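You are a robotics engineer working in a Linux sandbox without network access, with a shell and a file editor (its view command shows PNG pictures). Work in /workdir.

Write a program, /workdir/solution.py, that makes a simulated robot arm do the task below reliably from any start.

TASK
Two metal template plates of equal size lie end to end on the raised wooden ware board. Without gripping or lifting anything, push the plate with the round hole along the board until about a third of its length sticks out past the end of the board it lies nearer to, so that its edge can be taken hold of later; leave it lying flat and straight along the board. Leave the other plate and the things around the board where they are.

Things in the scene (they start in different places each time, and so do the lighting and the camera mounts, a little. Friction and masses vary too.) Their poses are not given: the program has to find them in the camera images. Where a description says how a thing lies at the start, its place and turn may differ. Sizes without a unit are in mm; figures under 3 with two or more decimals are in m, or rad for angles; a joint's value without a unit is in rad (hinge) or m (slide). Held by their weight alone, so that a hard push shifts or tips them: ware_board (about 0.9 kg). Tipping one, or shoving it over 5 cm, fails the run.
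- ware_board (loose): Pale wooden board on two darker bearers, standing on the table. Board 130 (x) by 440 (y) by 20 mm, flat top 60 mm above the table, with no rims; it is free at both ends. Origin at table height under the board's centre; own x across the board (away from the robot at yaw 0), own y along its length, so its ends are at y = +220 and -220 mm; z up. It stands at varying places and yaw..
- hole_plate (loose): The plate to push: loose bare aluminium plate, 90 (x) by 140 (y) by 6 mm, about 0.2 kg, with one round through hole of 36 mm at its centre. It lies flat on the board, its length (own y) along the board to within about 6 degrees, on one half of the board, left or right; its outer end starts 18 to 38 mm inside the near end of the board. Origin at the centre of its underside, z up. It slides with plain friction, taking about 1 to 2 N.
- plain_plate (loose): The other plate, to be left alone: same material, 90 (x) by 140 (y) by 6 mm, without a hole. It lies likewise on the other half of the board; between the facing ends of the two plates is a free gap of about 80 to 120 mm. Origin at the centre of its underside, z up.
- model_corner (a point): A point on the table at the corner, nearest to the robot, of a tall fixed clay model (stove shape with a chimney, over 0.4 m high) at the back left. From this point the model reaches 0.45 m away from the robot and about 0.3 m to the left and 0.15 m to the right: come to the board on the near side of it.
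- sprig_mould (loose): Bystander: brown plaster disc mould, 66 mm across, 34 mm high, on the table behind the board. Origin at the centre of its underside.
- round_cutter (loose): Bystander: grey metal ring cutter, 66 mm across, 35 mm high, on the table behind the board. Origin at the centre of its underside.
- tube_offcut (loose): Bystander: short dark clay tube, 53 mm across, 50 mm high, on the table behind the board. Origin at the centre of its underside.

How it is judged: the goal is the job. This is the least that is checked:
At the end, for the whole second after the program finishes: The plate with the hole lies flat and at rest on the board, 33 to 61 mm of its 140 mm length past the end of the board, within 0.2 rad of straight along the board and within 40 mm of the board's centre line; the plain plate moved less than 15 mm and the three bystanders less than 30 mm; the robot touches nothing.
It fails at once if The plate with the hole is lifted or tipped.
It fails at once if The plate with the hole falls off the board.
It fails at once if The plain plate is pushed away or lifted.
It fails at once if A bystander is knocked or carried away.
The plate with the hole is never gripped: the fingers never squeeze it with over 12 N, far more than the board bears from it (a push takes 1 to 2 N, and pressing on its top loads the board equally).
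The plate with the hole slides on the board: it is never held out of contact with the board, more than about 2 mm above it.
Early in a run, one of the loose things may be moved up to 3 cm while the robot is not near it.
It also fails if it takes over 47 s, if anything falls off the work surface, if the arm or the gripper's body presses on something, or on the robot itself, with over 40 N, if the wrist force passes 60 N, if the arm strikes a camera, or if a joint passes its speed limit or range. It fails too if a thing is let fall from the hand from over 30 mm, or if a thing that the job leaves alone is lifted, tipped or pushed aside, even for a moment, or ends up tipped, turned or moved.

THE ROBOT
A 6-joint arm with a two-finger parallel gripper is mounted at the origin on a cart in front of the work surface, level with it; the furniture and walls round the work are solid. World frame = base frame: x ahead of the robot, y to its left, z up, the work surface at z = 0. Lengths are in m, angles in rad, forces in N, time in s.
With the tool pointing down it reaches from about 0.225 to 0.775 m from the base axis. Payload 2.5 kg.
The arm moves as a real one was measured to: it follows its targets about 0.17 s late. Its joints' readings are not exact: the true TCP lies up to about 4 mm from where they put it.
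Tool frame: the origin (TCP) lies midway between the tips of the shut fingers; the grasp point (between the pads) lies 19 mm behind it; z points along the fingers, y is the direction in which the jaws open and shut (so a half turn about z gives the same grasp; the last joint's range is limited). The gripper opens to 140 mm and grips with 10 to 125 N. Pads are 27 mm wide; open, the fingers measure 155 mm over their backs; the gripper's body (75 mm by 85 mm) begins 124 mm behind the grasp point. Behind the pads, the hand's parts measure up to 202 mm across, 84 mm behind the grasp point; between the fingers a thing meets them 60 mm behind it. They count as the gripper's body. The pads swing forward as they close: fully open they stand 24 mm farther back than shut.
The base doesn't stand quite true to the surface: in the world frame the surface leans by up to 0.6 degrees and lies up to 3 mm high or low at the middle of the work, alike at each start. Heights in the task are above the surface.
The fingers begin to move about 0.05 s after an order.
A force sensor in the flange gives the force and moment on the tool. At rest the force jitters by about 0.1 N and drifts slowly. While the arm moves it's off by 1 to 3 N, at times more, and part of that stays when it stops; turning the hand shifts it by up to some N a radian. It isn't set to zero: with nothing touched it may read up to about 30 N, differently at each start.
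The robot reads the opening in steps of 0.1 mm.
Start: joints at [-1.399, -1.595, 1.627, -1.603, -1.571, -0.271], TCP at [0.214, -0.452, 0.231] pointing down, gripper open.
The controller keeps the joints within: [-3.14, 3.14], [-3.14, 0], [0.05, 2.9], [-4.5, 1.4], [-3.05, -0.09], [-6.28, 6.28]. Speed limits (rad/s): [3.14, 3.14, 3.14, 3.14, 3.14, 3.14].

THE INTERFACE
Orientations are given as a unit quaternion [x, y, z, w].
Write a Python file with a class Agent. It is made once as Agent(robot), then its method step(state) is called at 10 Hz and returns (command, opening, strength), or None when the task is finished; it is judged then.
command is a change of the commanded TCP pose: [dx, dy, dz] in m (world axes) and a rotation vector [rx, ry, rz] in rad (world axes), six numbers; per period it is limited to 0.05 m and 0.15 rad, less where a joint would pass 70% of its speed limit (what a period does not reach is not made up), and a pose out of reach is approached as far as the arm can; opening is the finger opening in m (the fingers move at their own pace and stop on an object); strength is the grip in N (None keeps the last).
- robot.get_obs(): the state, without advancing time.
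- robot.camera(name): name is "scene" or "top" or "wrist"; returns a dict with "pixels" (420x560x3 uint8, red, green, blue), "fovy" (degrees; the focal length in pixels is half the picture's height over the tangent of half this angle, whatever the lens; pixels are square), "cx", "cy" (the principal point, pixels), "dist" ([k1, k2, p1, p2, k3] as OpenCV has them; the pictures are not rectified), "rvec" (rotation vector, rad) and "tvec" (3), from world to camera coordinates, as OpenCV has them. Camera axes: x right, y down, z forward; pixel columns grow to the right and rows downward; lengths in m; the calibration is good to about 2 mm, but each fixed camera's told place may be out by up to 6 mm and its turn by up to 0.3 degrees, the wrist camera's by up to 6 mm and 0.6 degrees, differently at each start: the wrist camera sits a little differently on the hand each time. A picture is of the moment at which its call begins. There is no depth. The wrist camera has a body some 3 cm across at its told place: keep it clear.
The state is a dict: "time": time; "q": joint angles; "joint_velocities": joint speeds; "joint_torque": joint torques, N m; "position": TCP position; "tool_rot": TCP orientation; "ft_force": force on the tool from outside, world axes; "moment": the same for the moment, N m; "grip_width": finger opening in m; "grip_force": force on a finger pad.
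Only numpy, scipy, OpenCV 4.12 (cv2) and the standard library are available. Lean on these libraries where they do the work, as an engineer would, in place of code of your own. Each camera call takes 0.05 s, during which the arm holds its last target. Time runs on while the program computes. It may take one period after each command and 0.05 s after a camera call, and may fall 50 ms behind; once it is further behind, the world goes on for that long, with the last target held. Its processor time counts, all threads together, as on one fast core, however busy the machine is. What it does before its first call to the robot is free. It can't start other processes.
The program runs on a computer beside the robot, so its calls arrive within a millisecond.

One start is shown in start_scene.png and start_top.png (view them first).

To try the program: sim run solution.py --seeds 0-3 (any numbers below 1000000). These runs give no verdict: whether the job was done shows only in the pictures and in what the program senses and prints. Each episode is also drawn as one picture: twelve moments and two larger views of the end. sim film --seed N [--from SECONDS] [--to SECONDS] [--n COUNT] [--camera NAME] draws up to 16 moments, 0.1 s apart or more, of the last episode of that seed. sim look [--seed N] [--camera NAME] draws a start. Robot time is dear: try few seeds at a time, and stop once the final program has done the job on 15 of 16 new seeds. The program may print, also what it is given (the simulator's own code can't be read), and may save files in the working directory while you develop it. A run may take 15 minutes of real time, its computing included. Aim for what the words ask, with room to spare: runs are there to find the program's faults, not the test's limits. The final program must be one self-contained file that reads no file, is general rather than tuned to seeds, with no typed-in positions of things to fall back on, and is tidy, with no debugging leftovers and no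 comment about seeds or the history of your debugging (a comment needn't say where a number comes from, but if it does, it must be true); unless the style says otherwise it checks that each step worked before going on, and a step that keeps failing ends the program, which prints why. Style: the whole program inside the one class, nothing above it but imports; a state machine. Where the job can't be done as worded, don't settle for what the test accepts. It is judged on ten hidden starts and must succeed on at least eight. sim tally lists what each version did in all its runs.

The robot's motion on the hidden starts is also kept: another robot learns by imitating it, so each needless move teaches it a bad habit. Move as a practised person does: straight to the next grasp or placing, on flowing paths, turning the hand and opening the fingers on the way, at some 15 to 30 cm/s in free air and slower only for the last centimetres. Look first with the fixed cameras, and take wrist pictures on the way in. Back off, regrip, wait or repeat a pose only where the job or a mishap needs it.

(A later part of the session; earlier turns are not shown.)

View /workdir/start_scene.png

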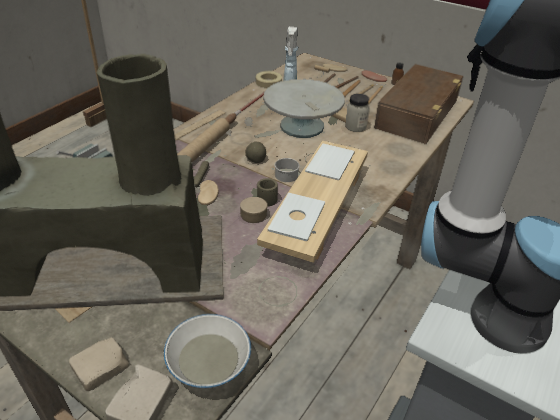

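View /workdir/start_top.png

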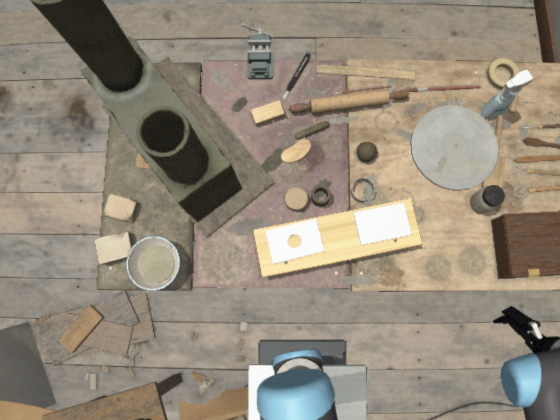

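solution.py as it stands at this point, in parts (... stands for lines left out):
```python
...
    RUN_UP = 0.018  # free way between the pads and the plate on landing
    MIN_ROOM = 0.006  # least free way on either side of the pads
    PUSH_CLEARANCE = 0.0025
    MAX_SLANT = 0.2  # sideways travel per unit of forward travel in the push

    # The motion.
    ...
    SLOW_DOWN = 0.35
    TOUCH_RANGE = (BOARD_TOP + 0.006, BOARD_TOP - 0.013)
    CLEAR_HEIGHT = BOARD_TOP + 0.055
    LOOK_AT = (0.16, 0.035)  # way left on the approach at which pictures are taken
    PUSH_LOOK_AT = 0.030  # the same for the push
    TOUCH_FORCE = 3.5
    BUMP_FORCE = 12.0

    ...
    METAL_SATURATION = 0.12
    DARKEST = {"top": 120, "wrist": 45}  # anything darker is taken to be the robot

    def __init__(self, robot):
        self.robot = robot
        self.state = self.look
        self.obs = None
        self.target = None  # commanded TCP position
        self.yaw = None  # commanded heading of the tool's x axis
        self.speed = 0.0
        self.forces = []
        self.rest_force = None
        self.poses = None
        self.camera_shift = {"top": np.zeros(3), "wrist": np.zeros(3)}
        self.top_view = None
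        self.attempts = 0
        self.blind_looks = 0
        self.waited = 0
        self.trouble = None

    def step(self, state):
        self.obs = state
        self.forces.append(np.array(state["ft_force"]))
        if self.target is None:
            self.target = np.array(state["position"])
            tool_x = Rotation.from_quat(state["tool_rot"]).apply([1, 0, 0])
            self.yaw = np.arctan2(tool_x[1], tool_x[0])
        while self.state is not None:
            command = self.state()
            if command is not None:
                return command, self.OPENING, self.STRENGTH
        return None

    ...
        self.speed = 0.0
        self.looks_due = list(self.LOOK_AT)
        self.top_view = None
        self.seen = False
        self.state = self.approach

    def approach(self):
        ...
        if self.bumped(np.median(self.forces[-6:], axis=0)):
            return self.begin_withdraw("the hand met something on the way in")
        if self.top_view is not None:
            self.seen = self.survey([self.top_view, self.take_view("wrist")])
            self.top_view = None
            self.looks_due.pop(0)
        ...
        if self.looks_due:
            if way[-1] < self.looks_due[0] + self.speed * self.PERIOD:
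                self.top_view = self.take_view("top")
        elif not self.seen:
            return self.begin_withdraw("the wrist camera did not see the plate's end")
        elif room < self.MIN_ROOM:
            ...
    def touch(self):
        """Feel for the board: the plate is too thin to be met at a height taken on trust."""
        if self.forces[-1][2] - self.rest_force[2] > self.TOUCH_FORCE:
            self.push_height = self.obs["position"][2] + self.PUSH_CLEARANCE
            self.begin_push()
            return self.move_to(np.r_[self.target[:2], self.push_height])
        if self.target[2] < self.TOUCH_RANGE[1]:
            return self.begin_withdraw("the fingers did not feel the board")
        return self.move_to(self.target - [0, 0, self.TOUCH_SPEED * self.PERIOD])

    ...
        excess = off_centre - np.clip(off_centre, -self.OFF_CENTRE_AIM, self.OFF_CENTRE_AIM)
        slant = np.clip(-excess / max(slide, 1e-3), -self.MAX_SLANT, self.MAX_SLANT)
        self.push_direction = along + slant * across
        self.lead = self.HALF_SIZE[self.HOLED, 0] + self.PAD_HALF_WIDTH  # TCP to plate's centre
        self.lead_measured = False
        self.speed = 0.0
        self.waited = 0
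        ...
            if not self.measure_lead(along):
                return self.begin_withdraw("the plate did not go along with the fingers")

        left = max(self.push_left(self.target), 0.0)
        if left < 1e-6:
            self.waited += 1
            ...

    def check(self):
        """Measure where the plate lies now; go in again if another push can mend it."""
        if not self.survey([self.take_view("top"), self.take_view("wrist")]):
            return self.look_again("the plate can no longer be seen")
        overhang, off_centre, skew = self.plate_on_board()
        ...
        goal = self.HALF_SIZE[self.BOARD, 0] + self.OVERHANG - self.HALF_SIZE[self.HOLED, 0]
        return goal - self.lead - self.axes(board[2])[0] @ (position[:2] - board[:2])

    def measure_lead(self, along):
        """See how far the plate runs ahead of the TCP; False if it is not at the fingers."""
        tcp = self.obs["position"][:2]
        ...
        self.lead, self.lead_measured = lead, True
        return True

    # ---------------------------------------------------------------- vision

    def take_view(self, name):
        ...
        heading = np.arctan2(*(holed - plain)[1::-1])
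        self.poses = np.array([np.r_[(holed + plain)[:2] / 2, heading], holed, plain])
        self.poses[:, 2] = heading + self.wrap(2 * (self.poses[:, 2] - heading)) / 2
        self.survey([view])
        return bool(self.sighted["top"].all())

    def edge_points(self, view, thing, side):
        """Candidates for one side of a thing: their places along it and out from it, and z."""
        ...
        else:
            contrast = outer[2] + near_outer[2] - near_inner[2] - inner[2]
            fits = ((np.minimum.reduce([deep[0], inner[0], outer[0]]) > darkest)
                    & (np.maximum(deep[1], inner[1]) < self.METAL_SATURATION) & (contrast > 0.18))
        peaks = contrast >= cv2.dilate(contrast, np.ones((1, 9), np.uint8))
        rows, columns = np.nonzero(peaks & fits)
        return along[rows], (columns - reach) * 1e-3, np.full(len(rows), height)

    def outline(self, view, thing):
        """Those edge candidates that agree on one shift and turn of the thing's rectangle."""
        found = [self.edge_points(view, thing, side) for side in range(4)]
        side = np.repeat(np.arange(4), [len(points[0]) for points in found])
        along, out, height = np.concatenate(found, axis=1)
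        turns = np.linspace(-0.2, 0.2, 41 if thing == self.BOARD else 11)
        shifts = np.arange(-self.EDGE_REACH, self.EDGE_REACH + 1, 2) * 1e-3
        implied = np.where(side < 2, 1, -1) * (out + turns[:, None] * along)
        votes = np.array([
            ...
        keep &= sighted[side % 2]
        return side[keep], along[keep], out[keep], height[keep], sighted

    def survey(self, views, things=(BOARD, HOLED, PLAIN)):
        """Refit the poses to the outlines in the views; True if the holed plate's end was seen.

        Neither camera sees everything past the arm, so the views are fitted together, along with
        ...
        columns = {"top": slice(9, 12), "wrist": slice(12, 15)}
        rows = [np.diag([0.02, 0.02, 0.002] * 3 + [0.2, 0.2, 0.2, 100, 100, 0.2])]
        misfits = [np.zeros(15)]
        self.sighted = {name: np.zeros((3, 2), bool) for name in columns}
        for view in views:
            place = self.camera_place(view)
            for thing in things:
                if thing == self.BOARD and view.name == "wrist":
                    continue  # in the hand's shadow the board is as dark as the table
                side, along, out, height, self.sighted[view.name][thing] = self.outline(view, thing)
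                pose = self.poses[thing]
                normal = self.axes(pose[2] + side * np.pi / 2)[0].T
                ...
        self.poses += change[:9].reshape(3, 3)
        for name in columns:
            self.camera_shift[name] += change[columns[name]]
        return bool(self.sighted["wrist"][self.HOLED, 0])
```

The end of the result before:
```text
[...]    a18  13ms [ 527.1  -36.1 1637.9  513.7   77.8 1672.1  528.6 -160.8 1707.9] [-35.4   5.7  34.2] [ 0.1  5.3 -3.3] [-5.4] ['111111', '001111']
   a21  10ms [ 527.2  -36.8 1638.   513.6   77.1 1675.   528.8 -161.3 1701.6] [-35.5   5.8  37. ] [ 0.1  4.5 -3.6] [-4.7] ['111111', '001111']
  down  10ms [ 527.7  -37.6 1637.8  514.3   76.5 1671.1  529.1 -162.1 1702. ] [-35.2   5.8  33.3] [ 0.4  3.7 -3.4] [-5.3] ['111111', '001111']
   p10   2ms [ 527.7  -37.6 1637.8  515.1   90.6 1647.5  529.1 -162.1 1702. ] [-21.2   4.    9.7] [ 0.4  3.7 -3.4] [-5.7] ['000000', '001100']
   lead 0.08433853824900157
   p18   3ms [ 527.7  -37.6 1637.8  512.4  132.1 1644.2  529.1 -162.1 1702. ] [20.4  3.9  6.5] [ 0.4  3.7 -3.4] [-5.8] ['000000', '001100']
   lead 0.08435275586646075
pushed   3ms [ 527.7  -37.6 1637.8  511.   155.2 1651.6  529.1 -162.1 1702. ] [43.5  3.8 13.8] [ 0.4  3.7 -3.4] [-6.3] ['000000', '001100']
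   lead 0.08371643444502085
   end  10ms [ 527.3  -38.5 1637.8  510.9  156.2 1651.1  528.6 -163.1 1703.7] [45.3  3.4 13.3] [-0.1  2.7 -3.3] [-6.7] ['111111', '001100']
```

```bash
cd /workdir; cat > dev/draw.py <<'E'
import sys,numpy as np,cv2
sys.path.insert(0,'.'); from solution import Agent
class A(Agent):
    ims=None
    def outline(s,view,thing):
        o=super().outline(view,thing); side,al,out,h,_=o
        if not hasattr(view,'im'): view.im=cv2.resize(view.pixels[...,::-1],None,fx=2,fy=2); s.ims.append(view)
        p=s.poses[thing]
        for k,a,u,z in zip(side,al,out,h):
            n,t=s.axes(p[2]+k*np.pi/2); P=np.r_[p[:2]+n*(s.HALF_SIZE[thing,k%2]+u)+t*a,z]
            uv=cv2.projectPoints(P[None],cv2.Rodrigues(view.rotation)[0],-view.rotation@s.camera_place(view),view.matrix,view.dist)[0].ravel()
            cv2.circle(view.im,tuple(int(x) for x in uv*2+.5),1 if view.name=='top' else 3,[(255,0,0),(0,0,255),(0,200,0)][thing],-1)
        return o
def sheet(views,f,n=4):
    ims=[cv2.resize(v.im[300:660,420:900] if v.name=='top' else v.im,(480,360),interpolation=cv2.INTER_AREA) for v in views]
    ims+=[ims[0]*0]*(-len(ims)%n); cv2.imwrite(f,np.vstack([np.hstack(ims[i:i+n]) for i in range(0,len(ims),n)]))
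if __name__=='__main__':
  import pickle
  class Rb:
    def camera(s,n): return s.d[n]
  V=[]
  for k in('07573','21553'):
    log,pics=pickle.load(open(f'dev/probe_{k}.pkl','rb')); r=Rb(); r.d=dict(pics[0][2]); a=A(r); a.ims=[]; a.find_things(a.take_view('top'))
    for tag,st,c in pics[1:]:
        r.d.update(c); a.ims=V if tag in('a9','a18','down','end') else []
        if tag[0]=='p':
            al=a.axes(a.poses[0,2])[0]; a.poses[1,:2]+=al*(.0835-al@(a.poses[1,:2]-st['position'][:2])); a.survey([a.take_view('wrist')],[1])
        else: a.survey([a.take_view('top'),a.take_view('wrist')])
  sheet(V,'dev/e.png')
E
python3 dev/draw.py
```

View /workdir/dev/e.png

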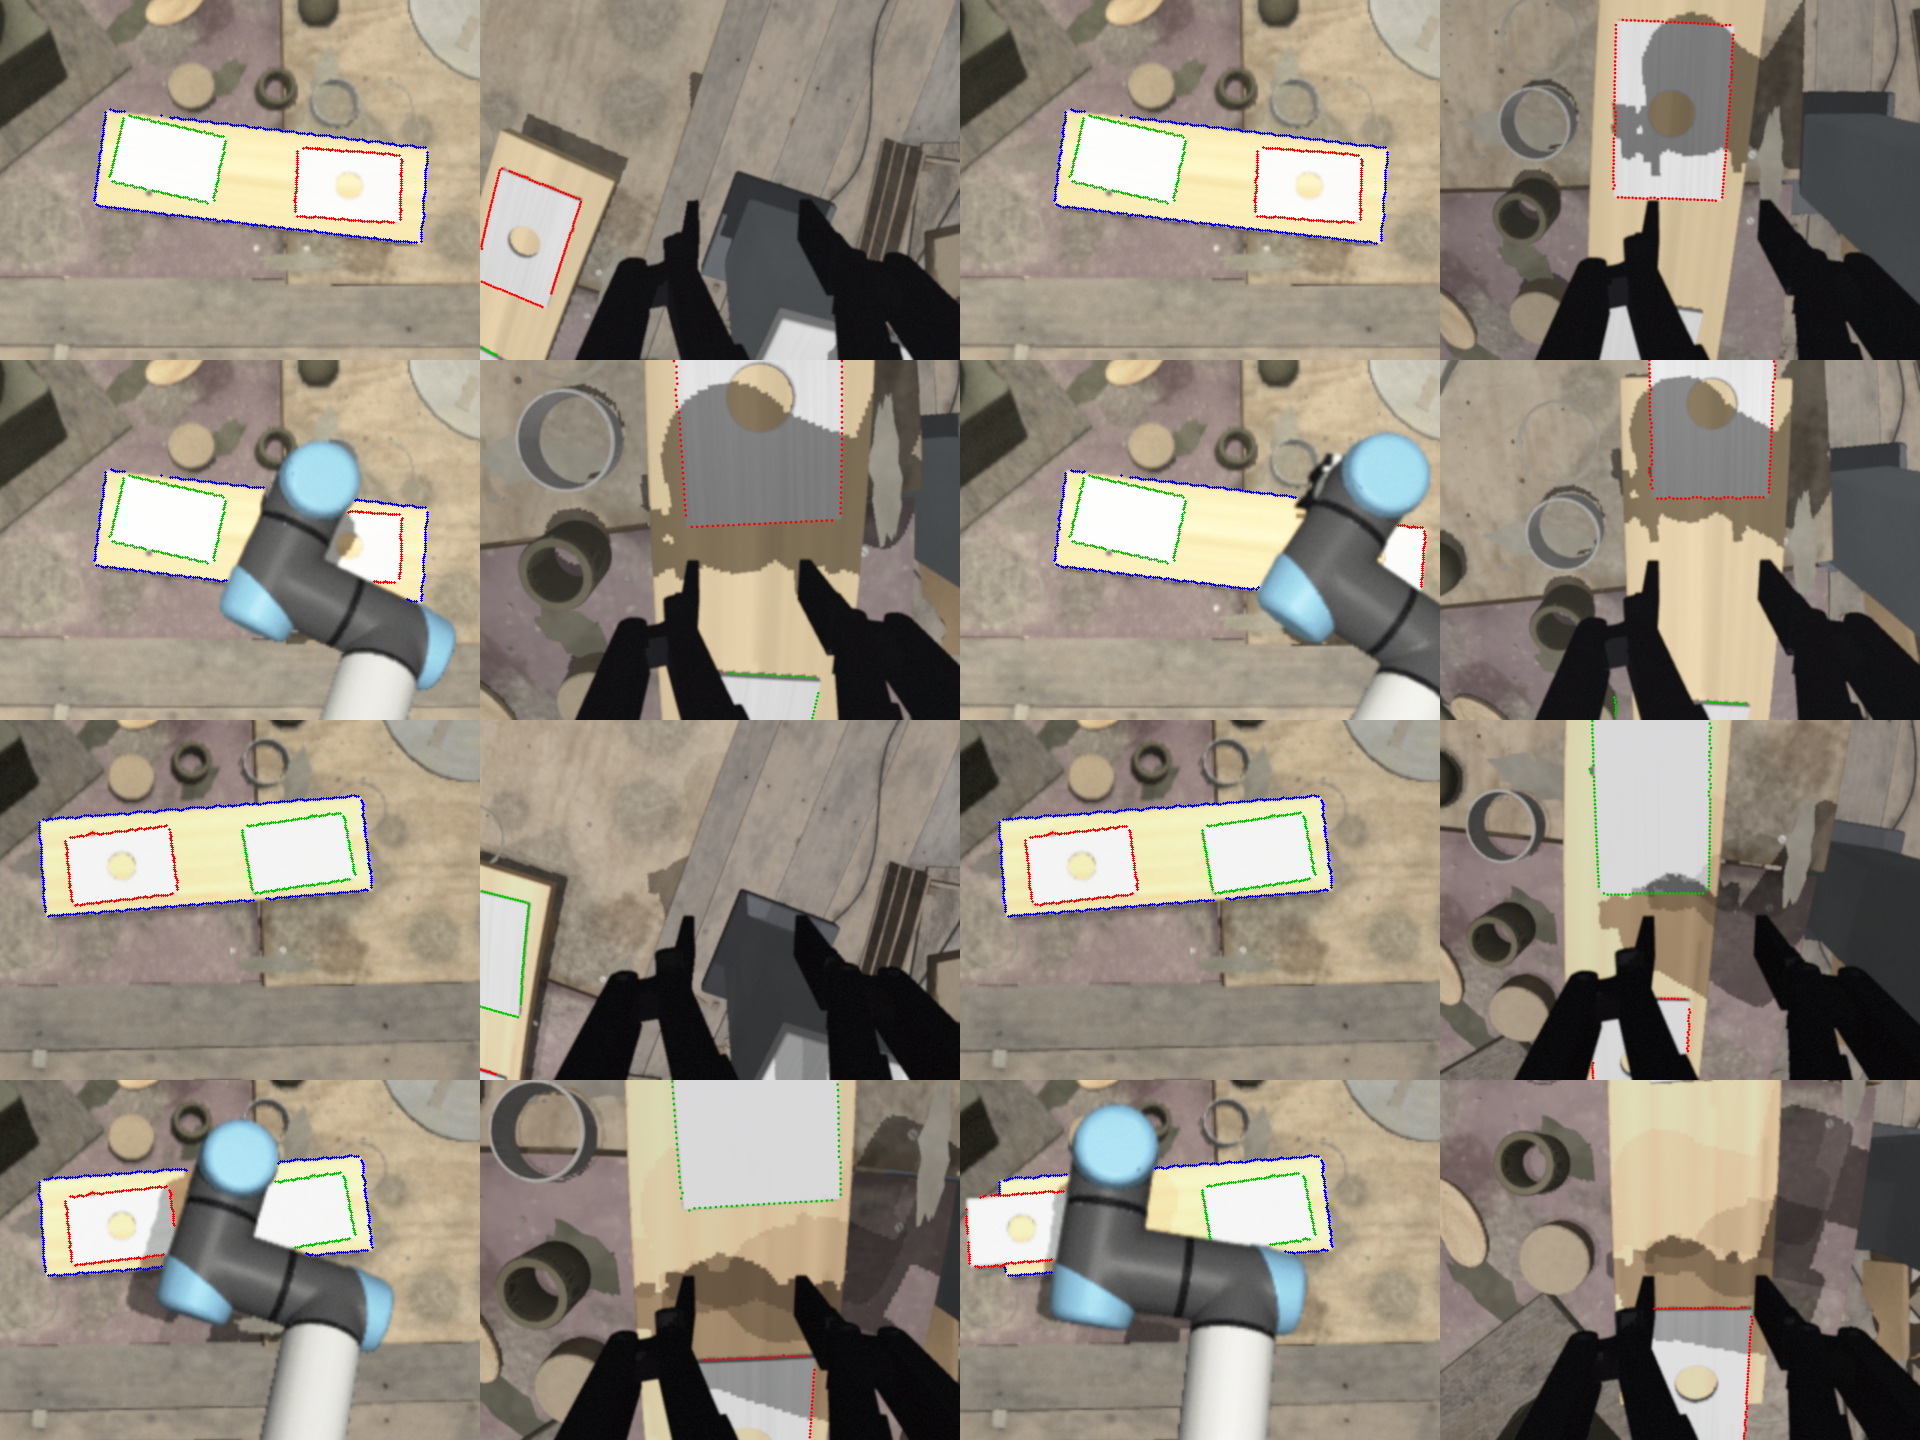

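```bash
cd /workdir; python3 - <<'E'
s=open('solution.py').read()
def rep(a,b):
    global s
    assert s.count(a)==1,a
    s=s.replace(a,b)
def between(a,b,new):
    global s
    i=s.index(a); j=s.index(b,i); s=s[:i]+new+s[j:]
rep("LOOK_AT = (0.16, 0.035)","LOOK_AT = (0.16, 0.02)")
rep("    PUSH_LOOK_AT = 0.030  # the same for the push\n","    PUSH_LOOK_AFTER = 0.028  # slide of the plate after which it is looked at again\n")
between("    def __init__","    def step",'''    def __init__(self, robot):
        self.robot = robot
        self.state = self.look
        self.obs = None
        self.forces = []
        self.rest_force = None

        self.target = None  # commanded TCP position
        self.yaw = None  # commanded heading of the tool's x axis
        self.speed = 0.0
        self.path_start = None
        self.aim = None
        self.progress = 0.0
        self.push_direction = None
        self.lead = self.HALF_SIZE[self.HOLED, 0] + self.PAD_HALF_WIDTH  # TCP to plate's centre

        self.poses = None
        self.camera_shift = {"top": np.zeros(3), "wrist": np.zeros(3)}
        self.top_view = None
        self.looks_due = []
        self.plate_seen = False

        self.attempts = 0
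        self.blind_looks = 0
        self.waited = 0
        self.trouble = None

''')
rep("        self.seen = False\n","")
rep("self.seen = self.survey([self.top_view, self.take_view(\"wrist\")])","self.plate_seen = self.see_plate([self.top_view, self.take_view(\"wrist\")])")
rep("elif not self.seen:","elif not self.plate_seen:")
rep("""            self.push_height = self.obs["position"][2] + self.PUSH_CLEARANCE
            self.begin_push()
            return self.move_to(np.r_[self.target[:2], self.push_height])
""","""            self.begin_push()
            height = self.obs["position"][2] + self.PUSH_CLEARANCE
            return self.move_to(np.r_[self.target[:2], height])
""")
between("        self.lead = self.HALF_SIZE[self.HOLED, 0] + self.PAD_HALF_WIDTH  # TCP to plate's centre\n        self.lead_measured","        left = max(self.push_left",'''        self.looks_due = [overhang + min(self.PUSH_LOOK_AFTER, slide / 2)]
        self.speed = 0.0
        self.waited = 0
        self.state = self.push

    def push(self):
        """Slide the plate, seeing on the way that it goes along with the fingers."""
        if self.speed > 0 and self.bumped(self.rest_force):
            return self.begin_withdraw("the push met too much resistance")
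        self.poses[self.HOLED, :2] += max(self.lead - self.plate_ahead(), 0) * self.push_direction
        if self.looks_due and self.plate_on_board()[0] > self.looks_due[0]:
            self.looks_due.pop()
            seen = self.see_plate([self.take_view("wrist")], [self.HOLED])
            if not seen or abs(self.plate_ahead() - self.lead) > self.LEAD_TOLERANCE:
                return self.begin_withdraw("the plate did not go along with the fingers")
            self.lead = self.plate_ahead()

''')
rep("    MAX_SLANT = 0.2","    LEAD_TOLERANCE = 0.012  # how far from the pads the plate may seem to be in the push\n    MAX_SLANT = 0.2")
rep('if not self.survey([self.take_view("top"), self.take_view("wrist")]):','if not self.see_plate([self.take_view("top"), self.take_view("wrist")]):')
between("    def measure_lead","    # ---------------------------------------------------------------- vision",'''    def plate_ahead(self):
        """How far the holed plate's centre lies ahead of the TCP, along the board."""
        along = self.axes(self.poses[self.BOARD, 2])[0]
        return along @ (self.poses[self.HOLED, :2] - self.obs["position"][:2])

''')
rep("""        self.survey([view])
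        return bool(self.sighted["top"].all())
""","""        return self.survey([view], range(3))["top"].all()

    def see_plate(self, views, things=(BOARD, HOLED, PLAIN)):
        \"\"\"Update the poses; True if the wrist camera saw an end of the holed plate.\"\"\"
        return self.survey(views, things)["wrist"][self.HOLED, 0]
""")
rep("def survey(self, views, things=(BOARD, HOLED, PLAIN)):","def survey(self, views, things):")
rep("Refit the poses to the outlines in the views; True if the holed plate's end was seen.","Refit the poses to the views; tell per camera and thing if ends and sides were seen.")
rep("        self.sighted = {name","        sighted = {name")
rep("self.sighted[view.name][thing]","sighted[view.name][thing]")
rep('        return bool(self.sighted["wrist"][self.HOLED, 0])','        return sighted')
rep("""        rows, columns = np.nonzero(peaks & fits)
        return along[rows], (columns - reach) * 1e-3, np.full(len(rows), height)
""","""        rows, columns = np.nonzero(peaks & fits)
        along, out = along[rows], (columns - reach) * 1e-3
        if thing != self.BOARD:  # grey things on the table beside the board can pass for metal
            board = self.poses[self.BOARD]
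            points = middle + np.outer(along, tangent) + np.outer(out, normal)
            off_centre = np.abs((points - board[:2]) @ self.axes(board[2])[1])
            on_board = off_centre < self.HALF_SIZE[self.BOARD, 1] + 0.005
            along, out = along[on_board], out[on_board]
        return along, out, np.full(len(along), height)
""")
rep("""& (np.maximum(deep[1], inner[1]) < self.METAL_SATURATION) & (contrast > 0.18))""","""& (np.maximum(deep[1], inner[1]) < self.METAL_SATURATION) & (contrast > 0.18))""")
open('solution.py','w').write(s)
E
cat > dev/wrap.py <<'E'

import pickle, time
Base=Agent
class Agent(Base):
    def __init__(s,r):
        super().__init__(r); s.log=[]; s.views=[]; s.after=0; s.last=None
    def survey(s,views,things):
        before=s.poses.copy(); sh={k:v.copy() for k,v in s.camera_shift.items()}
        o=super().survey(views,things); s.views.append((s.obs,[vars(v) for v in views],before,sh,list(things)))
        np.set_printoptions(precision=1,suppress=True,linewidth=200)
        print('  %.2f z%.3f'%(s.obs['time'],s.obs['position'][2]),'moved',((s.poses-before)[:,:2]*1e3).ravel(),'ovh',np.array(s.plate_on_board())*1e3,'sh',s.camera_shift['top']*1e3,s.camera_shift['wrist'][2:]*1e3,[''.join(map(str,v.ravel()*1)) for v in o.values()])
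        return o
    def step(s,st):
        if s.state is not None:
            r=super().step(st); n=s.state.__name__ if s.state else 'end'
            s.log.append((st,n,s.target.copy()))
            if n!=s.last: print('%.2f %s z=%.4f lead=%.4f'%(st['time'],n,st['position'][2],s.lead)); s.last=n
            if r is not None: return r
        s.after+=1
        if s.after<=4: return np.array([0,0,.02,0,0,0]),.056,20
        if s.after<=11: return np.array([-.025,-.03 if st['position'][1]>-.05 else -.02,0.0,0,0,0]),.056,20
        if s.after<=13: return np.zeros(6),.056,20
        s.obs=st; v=s.take_view('top'); print('CLEAR VIEW'); s.survey([v],range(3))
        pickle.dump((s.log,s.views),open('/workdir/dev/run_%05d.pkl'%(int(s.views[0][1][0]['pixels'].sum())%100000),'wb'))
E
cat solution.py dev/wrap.py > trial.py; sim run trial.py --seeds 1-6
```

```text
seed 1: ran (8.25 s)
  peaks (forces smoothed over 0.04 s; joint_speed as a share of its limit): {'wrist_N': 12.46, 'joint_speed': 0.33}
  printed:
      0.00 z0.231 moved [-1.9  3.2 -0.4  0.6 -0.7  0.1] ovh [-20.7  10.7  19.7] sh [ 0.  -0.  -4.2] [0.] ['111111', '000000']
    0.00 approach z=0.2312 lead=0.0835
      1.60 z0.176 moved [10.7  0.1 10.7 -0.5 10.5  0.5] ovh [-20.2  10.7  26.6] sh [10.2  0.4 -1.6] [-5.4] ['111111', '001110']
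      2.30 z0.098 moved [-0.2 -0.3 -0.6 -0.6 -0.4 -0.2] ovh [-19.9  10.1  23.6] sh [ 9.7  0.2 -0.7] [-4.2] ['111111', '001111']
    2.65 touch z=0.0709 lead=0.0835
    3.35 push z=0.0606 lead=0.0835
      4.25 z0.063 moved [ 0.   0.  -2.2  2.7  0.   0. ] ovh [9.5 8.2 5.1] sh [ 9.7  0.2 -0.7] [-3.5] ['000000', '001100']
    4.90 withdraw z=0.0631 lead=0.0806
      5.50 z0.108 moved [-0.4 -1.8  0.1 -0.1 -0.4 -1.8] ovh [44.2  8.7  6.9] sh [ 9.8 -1.4 -5.2] [-4.] ['111011', '001100']
    Done: overhang 44.2 mm, 8.7 mm off the centre line, skew 0.007 rad.
    5.50 end z=0.1082 lead=0.0806
    CLEAR VIEW
      6.90 z0.195 moved [ 0.2  0.3 -0.3 -1.3  0.3 -0.1] ovh [45.7  8.3  2.4] sh [ 9.8 -1.4 -1.6] [-4.] ['111111', '000000']
seed 2: ran (8.15 s)
  peaks (forces smoothed over 0.04 s; joint_speed as a share of its limit): {'wrist_N': 14.57, 'joint_speed': 0.37}
  printed:
      0.00 z0.231 moved [-0.3 -2.2 -0.6  0.9 -0.8 -0.1] ovh [-29.7  -4.3 -86.5] sh [ 0.   0.  -6.7] [0.] ['111111', '000000']
    0.00 approach z=0.2312 lead=0.0835
      1.40 z0.185 moved [-3.   6.4 -3.   6.6 -3.   6.6] ovh [-29.9  -4.3 -87.8] sh [-3.   6.4 -7. ] [-3.9] ['111111', '001110']
      2.20 z0.094 moved [-0.6  0.7 -1.1  0.4 -0.6  0.6] ovh [-29.6  -4.8 -87.9] sh [-4.   7.  -5.2] [-3.] ['111111', '001111']
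    2.45 touch z=0.0747 lead=0.0835
    3.15 push z=0.0607 lead=0.0835
      4.05 z0.063 moved [0.  0.  7.  3.4 0.  0. ] ovh [-1.1  1.9 -4.3] sh [-4.   7.  -5.2] [-4.1] ['000000', '001100']
    4.80 withdraw z=0.0632 lead=0.0795
      5.40 z0.108 moved [-1.3 -0.5 -0.7  0.1 -1.1  0.3] ovh [44.9  2.6 -0.7] sh [ -4.    7.  -11.6] [-4.1] ['110011', '001100']
    Done: overhang 44.9 mm, 2.6 mm off the centre line, skew -0.001 rad.
    5.40 end z=0.1082 lead=0.0795
    CLEAR VIEW
      6.80 z0.195 moved [ 0.6  0.3 -0.3  0.4  0.5 -0.3] ovh [44.9  1.6  3.6] sh [-4.   7.  -8.2] [-4.1] ['111111', '000000']
seed 3: ran (7.95 s)
  peaks (forces smoothed over 0.04 s; joint_speed as a share of its limit): {'wrist_N': 15.23, 'joint_speed': 0.32}
  printed:
      0.00 z0.231 moved [ 0.8  5.3 -1.1  2.4 -0.6  0.5] ovh [-21.7   5.6 -66.3] sh [  0.   -0.1 -10.7] [0.] ['111111', '000000']
    0.00 approach z=0.2312 lead=0.0835
      1.30 z0.184 moved [3.  8.  3.1 7.9 2.8 8.5] ovh [-21.6   5.8 -66.3] sh [ 2.7  8.3 -9.6] [-8.3] ['111111', '001110']
      2.00 z0.101 moved [ 0.2  1.1 -0.8  0.5  0.2  0.6] ovh [-21.1   4.7 -69.3] sh [ 2.8  9.3 -9.2] [-5.9] ['111111', '001111']
    2.35 touch z=0.0725 lead=0.0835
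    3.05 push z=0.0607 lead=0.0835
      3.95 z0.063 moved [0.  0.  4.7 0.2 0.  0. ] ovh [11.6  9.4  2.5] sh [ 2.8  9.3 -9.2] [-6.5] ['000000', '001100']
    4.60 withdraw z=0.0632 lead=0.0837
      5.20 z0.108 moved [ 0.  -1.6  0.   0.4  0.1 -1. ] ovh [44.   9.7  2.8] sh [  3.2   8.  -12.5] [-6.8] ['111111', '001100']
    Done: overhang 44.0 mm, 9.7 mm off the centre line, skew 0.003 rad.
    5.20 end z=0.1082 lead=0.0837
    CLEAR VIEW
      6.60 z0.195 moved [ 0.4  0.2  1.1 -0.7  0.3 -0.2] ovh [45.  10.2  4.4] sh [ 3.2  8.  -9.4] [-6.8] ['111111', '000000']
seed 4: ran (8.35 s)
  peaks (forces smoothed over 0.04 s; joint_speed as a share of its limit): {'wrist_N': 25.45, 'joint_speed': 0.36}
  printed:
      0.00 z0.231 moved [-6.   1.2 -0.4 -0.8  0.4  0.2] ovh [-27.9   9.2 -68.2] sh [ 0.1 -0.   3.7] [0.] ['111111', '000000']
    0.00 approach z=0.2312 lead=0.0835
      1.60 z0.176 moved [8.3 2.2 8.7 2.4 8.2 2.3] ovh [-28.1   9.5 -62.7] sh [8.4 2.2 2.6] [-1.] ['111111', '001110']
      2.30 z0.099 moved [-1.8  0.5 -0.7 -0.3 -1.9  0.1] ovh [-27.4  10.8 -60.5] sh [6.4 2.5 4. ] [1.5] ['111011', '001111']
    2.65 touch z=0.0714 lead=0.0835
    3.45 push z=0.0602 lead=0.0835
      4.35 z0.063 moved [ 0.   0.   4.8 -1.7  0.   0. ] ovh [ 6.3 15.7  6.2] sh [6.4 2.5 4. ] [0.7] ['000000', '001100']
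    5.00 withdraw z=0.0627 lead=0.0847
      5.60 z0.108 moved [ 2.8 -1.6  0.   0.1  2.8 -0.9] ovh [44.  12.7  5.3] sh [9.3 1.4 1.1] [0.8] ['111111', '001100']
    Done: overhang 44.0 mm, 12.7 mm off the centre line, skew 0.005 rad.
    5.60 end z=0.1080 lead=0.0847
    CLEAR VIEW
      7.00 z0.195 moved [ 0.2  0.3  1.  -0.4  0.3 -0.1] ovh [44.7 13.6 -3. ] sh [9.3 1.4 3.3] [0.8] ['111111', '000000']
seed 5: ran (8.15 s)
  peaks (forces smoothed over 0.04 s; joint_speed as a share of its limit): {'wrist_N': 12.71, 'joint_speed': 0.32}
  printed:
      0.00 z0.231 moved [ 3.9  0.8  1.  -0.6  0.8 -0.4] ovh [-22.4  -0.4  37.6] sh [-0.1  0.   2.4] [0.] ['111111', '000000']
    0.00 approach z=0.2312 lead=0.0835
      1.60 z0.178 moved [2.  0.2 1.9 0.2 1.9 0.5] ovh [-22.4  -0.5  34. ] sh [1.7 0.4 4. ] [-2.8] ['111111', '001110']
      2.30 z0.102 moved [-0.4  0.7 -1.  -0.1 -0.5  0.5] ovh [-21.8  -1.2  34.7] sh [1.3 0.9 3.2] [-1.8] ['111111', '001111']
    2.65 touch z=0.0728 lead=0.0835
    3.35 push z=0.0606 lead=0.0835
      4.25 z0.063 moved [ 0.   0.  -2.3 -4.4  0.   0. ] ovh [14.8 -3.9 -1.8] sh [1.3 0.9 3.2] [-2.] ['000000', '001100']
    4.80 withdraw z=0.0631 lead=0.0877
      5.40 z0.108 moved [-0.8 -0.2 -0.  -0.1 -0.4  0.1] ovh [45.4 -2.7 -0.4] sh [1.2 1.  1.5] [-2.3] ['111111', '001100']
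    Done: overhang 45.4 mm, -2.7 mm off the centre line, skew -0.000 rad.
    5.40 end z=0.1082 lead=0.0877
    CLEAR VIEW
      6.80 z0.195 moved [ 0.5  0.3 -0.4  0.2  0.2  0.1] ovh [45.4 -4.  -3.2] sh [1.2 1.  2.8] [-2.3] ['111111', '000000']
seed 6: ran (8.25 s)
  peaks (forces smoothed over 0.04 s; joint_speed as a share of its limit): {'wrist_N': 22.52, 'joint_speed': 0.33}
  printed:
      0.00 z0.231 moved [-9.1  2.6 -0.5  0.4 -0.7  0.4] ovh [-25.8 -12.4 -37.9] sh [ 0.1 -0.  -3.4] [0.] ['111111', '000000']
    0.00 approach z=0.2312 lead=0.0835
      1.50 z0.181 moved [-0.7  7.3 -0.4  7.5 -0.4  7.6] ovh [-25.6 -12.5 -36.7] sh [-0.4  7.5 -4. ] [-7.1] ['111111', '000011']
      2.20 z0.103 moved [-0.5 -1.1 -0.9 -1.1 -0.8 -0.9] ovh [-25.6 -12.4 -36. ] sh [-1.1  6.3 -4.3] [-8.1] ['111111', '001111']
    2.55 touch z=0.0733 lead=0.0835
    3.35 push z=0.0601 lead=0.0835
      4.25 z0.063 moved [ 0.   0.  -2.9  0.7  0.   0. ] ovh [ 7.5 -9.5  4.4] sh [-1.1  6.3 -4.3] [-8.5] ['000000', '001100']
    4.90 withdraw z=0.0625 lead=0.0842
      5.50 z0.108 moved [ 0.1 -0.2  0.   1.  -0.2 -0.4] ovh [46.8 -8.8 11. ] sh [-1.6  6.3 -4.1] [-8.6] ['110111', '001100']
    Done: overhang 46.8 mm, -8.8 mm off the centre line, skew 0.011 rad.
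    5.50 end z=0.1079 lead=0.0842
    CLEAR VIEW
      6.90 z0.195 moved [-0.4  0.5 -0.6  0.1 -0.1  0.5] ovh [46.3 -9.   7.6] sh [-1.6  6.3 -6.2] [-8.6] ['111111', '000000']
seed 1 drawn, picture: /workdir/pics/film_16_1.png
seed 2 drawn, picture: /workdir/pics/film_16_2.png
seed 3 drawn, picture: /workdir/pics/film_16_3.png
seed 4 drawn, picture: /workdir/pics/film_16_4.png
seed 5 drawn, picture: /workdir/pics/film_16_5.png
seed 6 drawn, picture: /workdir/pics/film_16_6.png
6 run
```

View /workdir/pics/film_16_6.png

```bash
cd /workdir; python3 - <<'E'
import pickle,glob,numpy as np,sys,cv2
from scipy.spatial.transform import Rotation as R
np.set_printoptions(precision=3,suppress=True)
fs=sorted(glob.glob('dev/run_*')); log,views=pickle.load(open(fs[0],'rb'))
for (a,n,t),(b,_,_) in zip(log,log[1:]):
    x=R.from_quat(a['tool_rot']).apply([1,0,0])
    print('%.2f %-8s'%(a['time'],n),a['position'],'v=%3.0f'%(1e3*np.linalg.norm(b['position']-a['position'])/(b['time']-a['time'])),'yaw %.3f'%np.arctan2(x[1],x[0]),(a['ft_force']-log[0][0]['ft_force']).round(1))
sys.path[:0]=['.','dev']; from draw import *; from types import SimpleNamespace as NS
V=[];S=[]
for f in fs:
    log,views=pickle.load(open(f,'rb'))
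    for i,(obs,vs,before,sh,things) in enumerate(views[1:-1]):
        a=A(None); a.ims=[]; a.poses=before.copy(); a.camera_shift=sh; a.survey([NS(**v) for v in vs],things)
        V+=[v for v in a.ims if v.name=='wrist' or i==3]
sheet(V,'dev/e.png',5); cv2.imwrite('dev/e.png',cv2.resize(cv2.imread('dev/e.png'),None,fx=.8,fy=.8,interpolation=cv2.INTER_AREA))
E
```

View /workdir/dev/e.png

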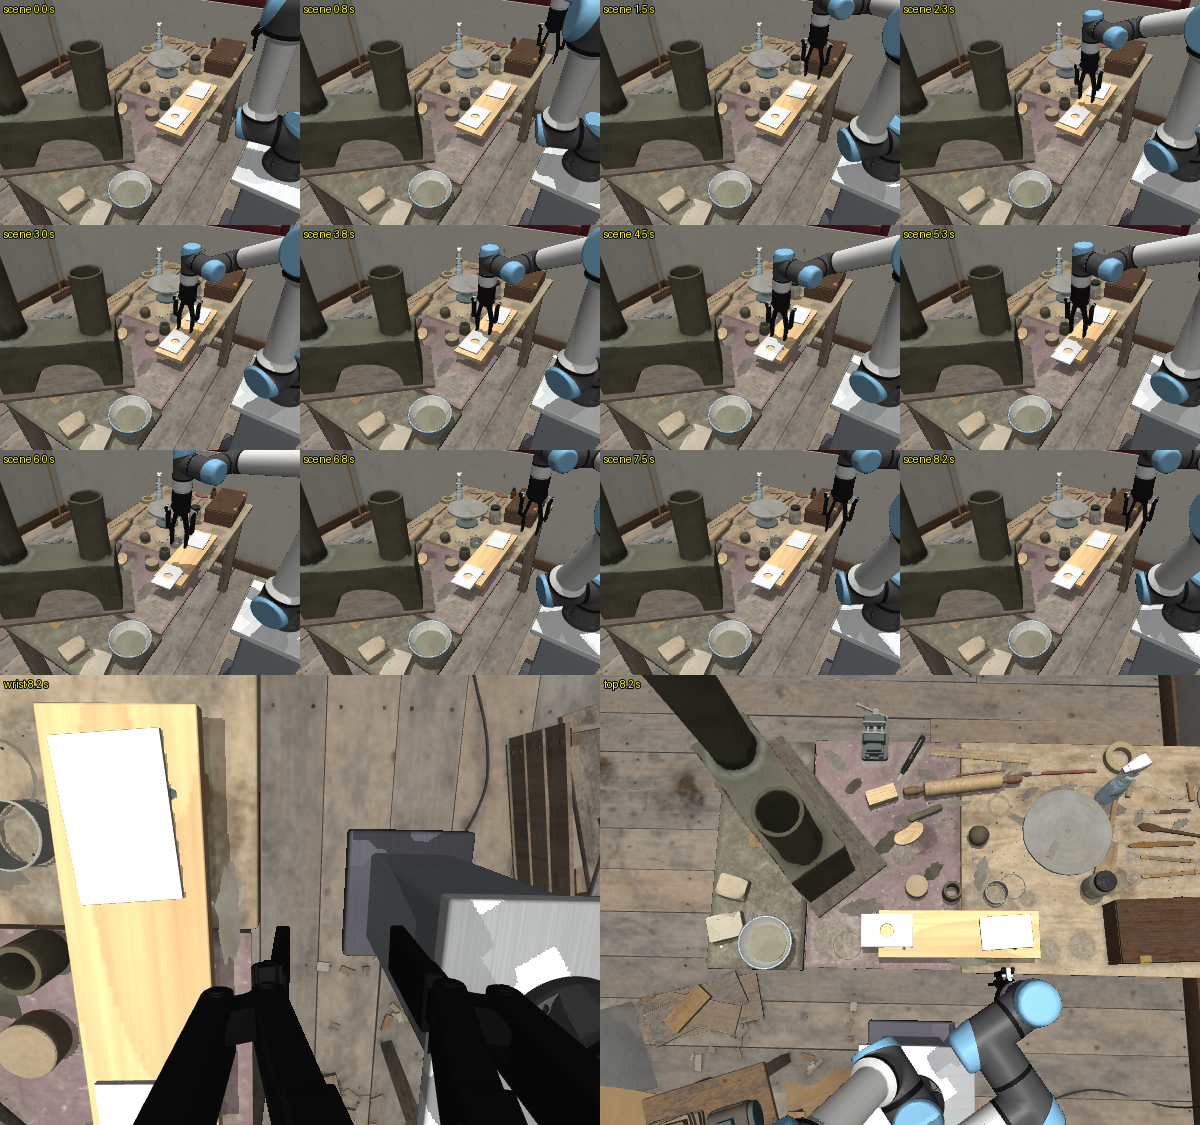

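```text
0.00 approach [ 0.214 -0.452  0.231] v=  4 yaw -1.128 [0. 0. 0.]
0.15 approach [ 0.215 -0.451  0.231] v= 45 yaw -1.134 [-0.7 -0.6 -0.4]
0.25 approach [ 0.218 -0.448  0.231] v=105 yaw -1.168 [-1.8 -0.6 -1. ]
0.35 approach [ 0.225 -0.441  0.23 ] v=172 yaw -1.219 [-1.1 -1.6 -1.8]
0.45 approach [ 0.237 -0.428  0.228] v=235 yaw -1.276 [-1.7 -1.6 -0.8]
0.55 approach [ 0.253 -0.411  0.225] v=266 yaw -1.333 [ 0.2 -0.8  0.5]
0.65 approach [ 0.271 -0.392  0.222] v=276 yaw -1.380 [-0.1 -0.8 -0.2]
0.75 approach [ 0.289 -0.372  0.218] v=278 yaw -1.414 [-0.3 -0.4 -0.4]
0.85 approach [ 0.308 -0.352  0.213] v=279 yaw -1.436 [-0.4  0.8 -1.4]
0.95 approach [ 0.327 -0.332  0.208] v=279 yaw -1.450 [ 0.1 -0.6 -0.6]
1.05 approach [ 0.345 -0.312  0.202] v=279 yaw -1.459 [-0.2 -0.1 -1.8]
1.15 approach [ 0.364 -0.292  0.195] v=238 yaw -1.464 [-0.7 -0.6 -0.8]
1.30 approach [ 0.387 -0.267  0.184] v=199 yaw -1.467 [-0.5 -1.2 -0.2]
1.45 approach [ 0.406 -0.246  0.174] v=242 yaw -1.470 [-0.1 -2.2  0.4]
1.55 approach [ 0.42  -0.229  0.164] v=267 yaw -1.471 [ 0.1 -2.1 -0.2]
1.65 approach [ 0.435 -0.212  0.151] v=250 yaw -1.471 [-0.8 -0.3  0.2]
1.75 approach [ 0.449 -0.197  0.137] v=219 yaw -1.472 [ 0.9 -1.1  0.8]
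1.85 approach [ 0.459 -0.185  0.121] v=158 yaw -1.472 [ 0.5 -1.3 -0.1]
2.00 approach [ 0.468 -0.175  0.101] v=101 yaw -1.472 [ 0.  -0.6  0.3]
2.15 approach [ 0.471 -0.171  0.088] v= 83 yaw -1.472 [-0.4 -0.8  0.4]
2.25 approach [ 0.472 -0.169  0.079] v= 70 yaw -1.472 [ 0.  -0.1 -0.4]
2.35 touch    [ 0.473 -0.168  0.072] v= 42 yaw -1.472 [ 0.4 -0.2 -0.7]
2.45 touch    [ 0.473 -0.168  0.068] v= 22 yaw -1.472 [ 0.3 -1.  -1.1]
2.55 touch    [ 0.473 -0.168  0.066] v= 14 yaw -1.472 [-0.  -0.9 -0.2]
2.65 touch    [ 0.473 -0.168  0.065] v= 11 yaw -1.472 [ 0.1 -0.4 -0.7]
2.75 touch    [ 0.473 -0.168  0.064] v= 10 yaw -1.472 [-0.5 -0.6 -0.9]
2.85 touch    [ 0.473 -0.168  0.063] v= 10 yaw -1.472 [ 0.5 -0.9 -0.1]
2.95 touch    [ 0.473 -0.168  0.062] v=  9 yaw -1.472 [-0.  -0.6 -0.6]
3.05 push     [ 0.473 -0.168  0.061] v=  1 yaw -1.472 [-2.6  1.4  8.6]
3.15 push     [ 0.473 -0.168  0.061] v= 12 yaw -1.472 [-4.3  1.9 10.3]
3.25 push     [ 0.473 -0.168  0.062] v= 41 yaw -1.472 [ 0.4 -0.3 -0.9]
3.35 push     [ 0.473 -0.172  0.063] v= 65 yaw -1.472 [-0.2 -0.  -1.1]
3.45 push     [ 0.474 -0.179  0.063] v= 74 yaw -1.472 [-0.4 -0.2 -0.7]
3.55 push     [ 0.475 -0.186  0.063] v= 79 yaw -1.472 [-0.5  0.3 -0. ]
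3.65 push     [ 0.475 -0.194  0.063] v= 80 yaw -1.472 [-0.2 -0.5 -0.6]
3.75 push     [ 0.476 -0.202  0.063] v= 80 yaw -1.472 [-0.2  1.5 -0.5]
3.85 push     [ 0.477 -0.21   0.063] v= 80 yaw -1.472 [-0.6  0.3 -0.6]
3.95 push     [ 0.478 -0.218  0.063] v= 68 yaw -1.472 [0.5 1.1 0. ]
4.10 push     [ 0.479 -0.228  0.063] v= 65 yaw -1.472 [-0.6  0.8  0.9]
4.20 push     [ 0.48  -0.234  0.063] v= 73 yaw -1.472 [0.9 1.  0.4]
4.30 push     [ 0.48  -0.242  0.063] v= 60 yaw -1.472 [0.2 0.5 0.6]
4.40 push     [ 0.481 -0.248  0.063] v= 33 yaw -1.472 [-0.2 -0.3  0.6]
4.50 push     [ 0.481 -0.251  0.063] v= 12 yaw -1.472 [-0.6  0.1  0.6]
4.60 withdraw [ 0.481 -0.252  0.063] v=  6 yaw -1.472 [-0.1 -0.   0.8]
4.70 withdraw [ 0.481 -0.252  0.064] v= 57 yaw -1.472 [-0.2 -0.5 -0.4]
4.80 withdraw [ 0.481 -0.248  0.068] v=107 yaw -1.472 [-0.  -0.4 -2.6]
4.90 withdraw [ 0.48  -0.244  0.078] v=121 yaw -1.472 [-0.7 -0.  -1.9]
5.00 withdraw [ 0.48  -0.242  0.09 ] v=106 yaw -1.472 [-0.  -0.8 -1.7]
5.10 withdraw [ 0.48  -0.241  0.1  ] v= 77 yaw -1.472 [ 0.4 -1.4 -0.6]
```

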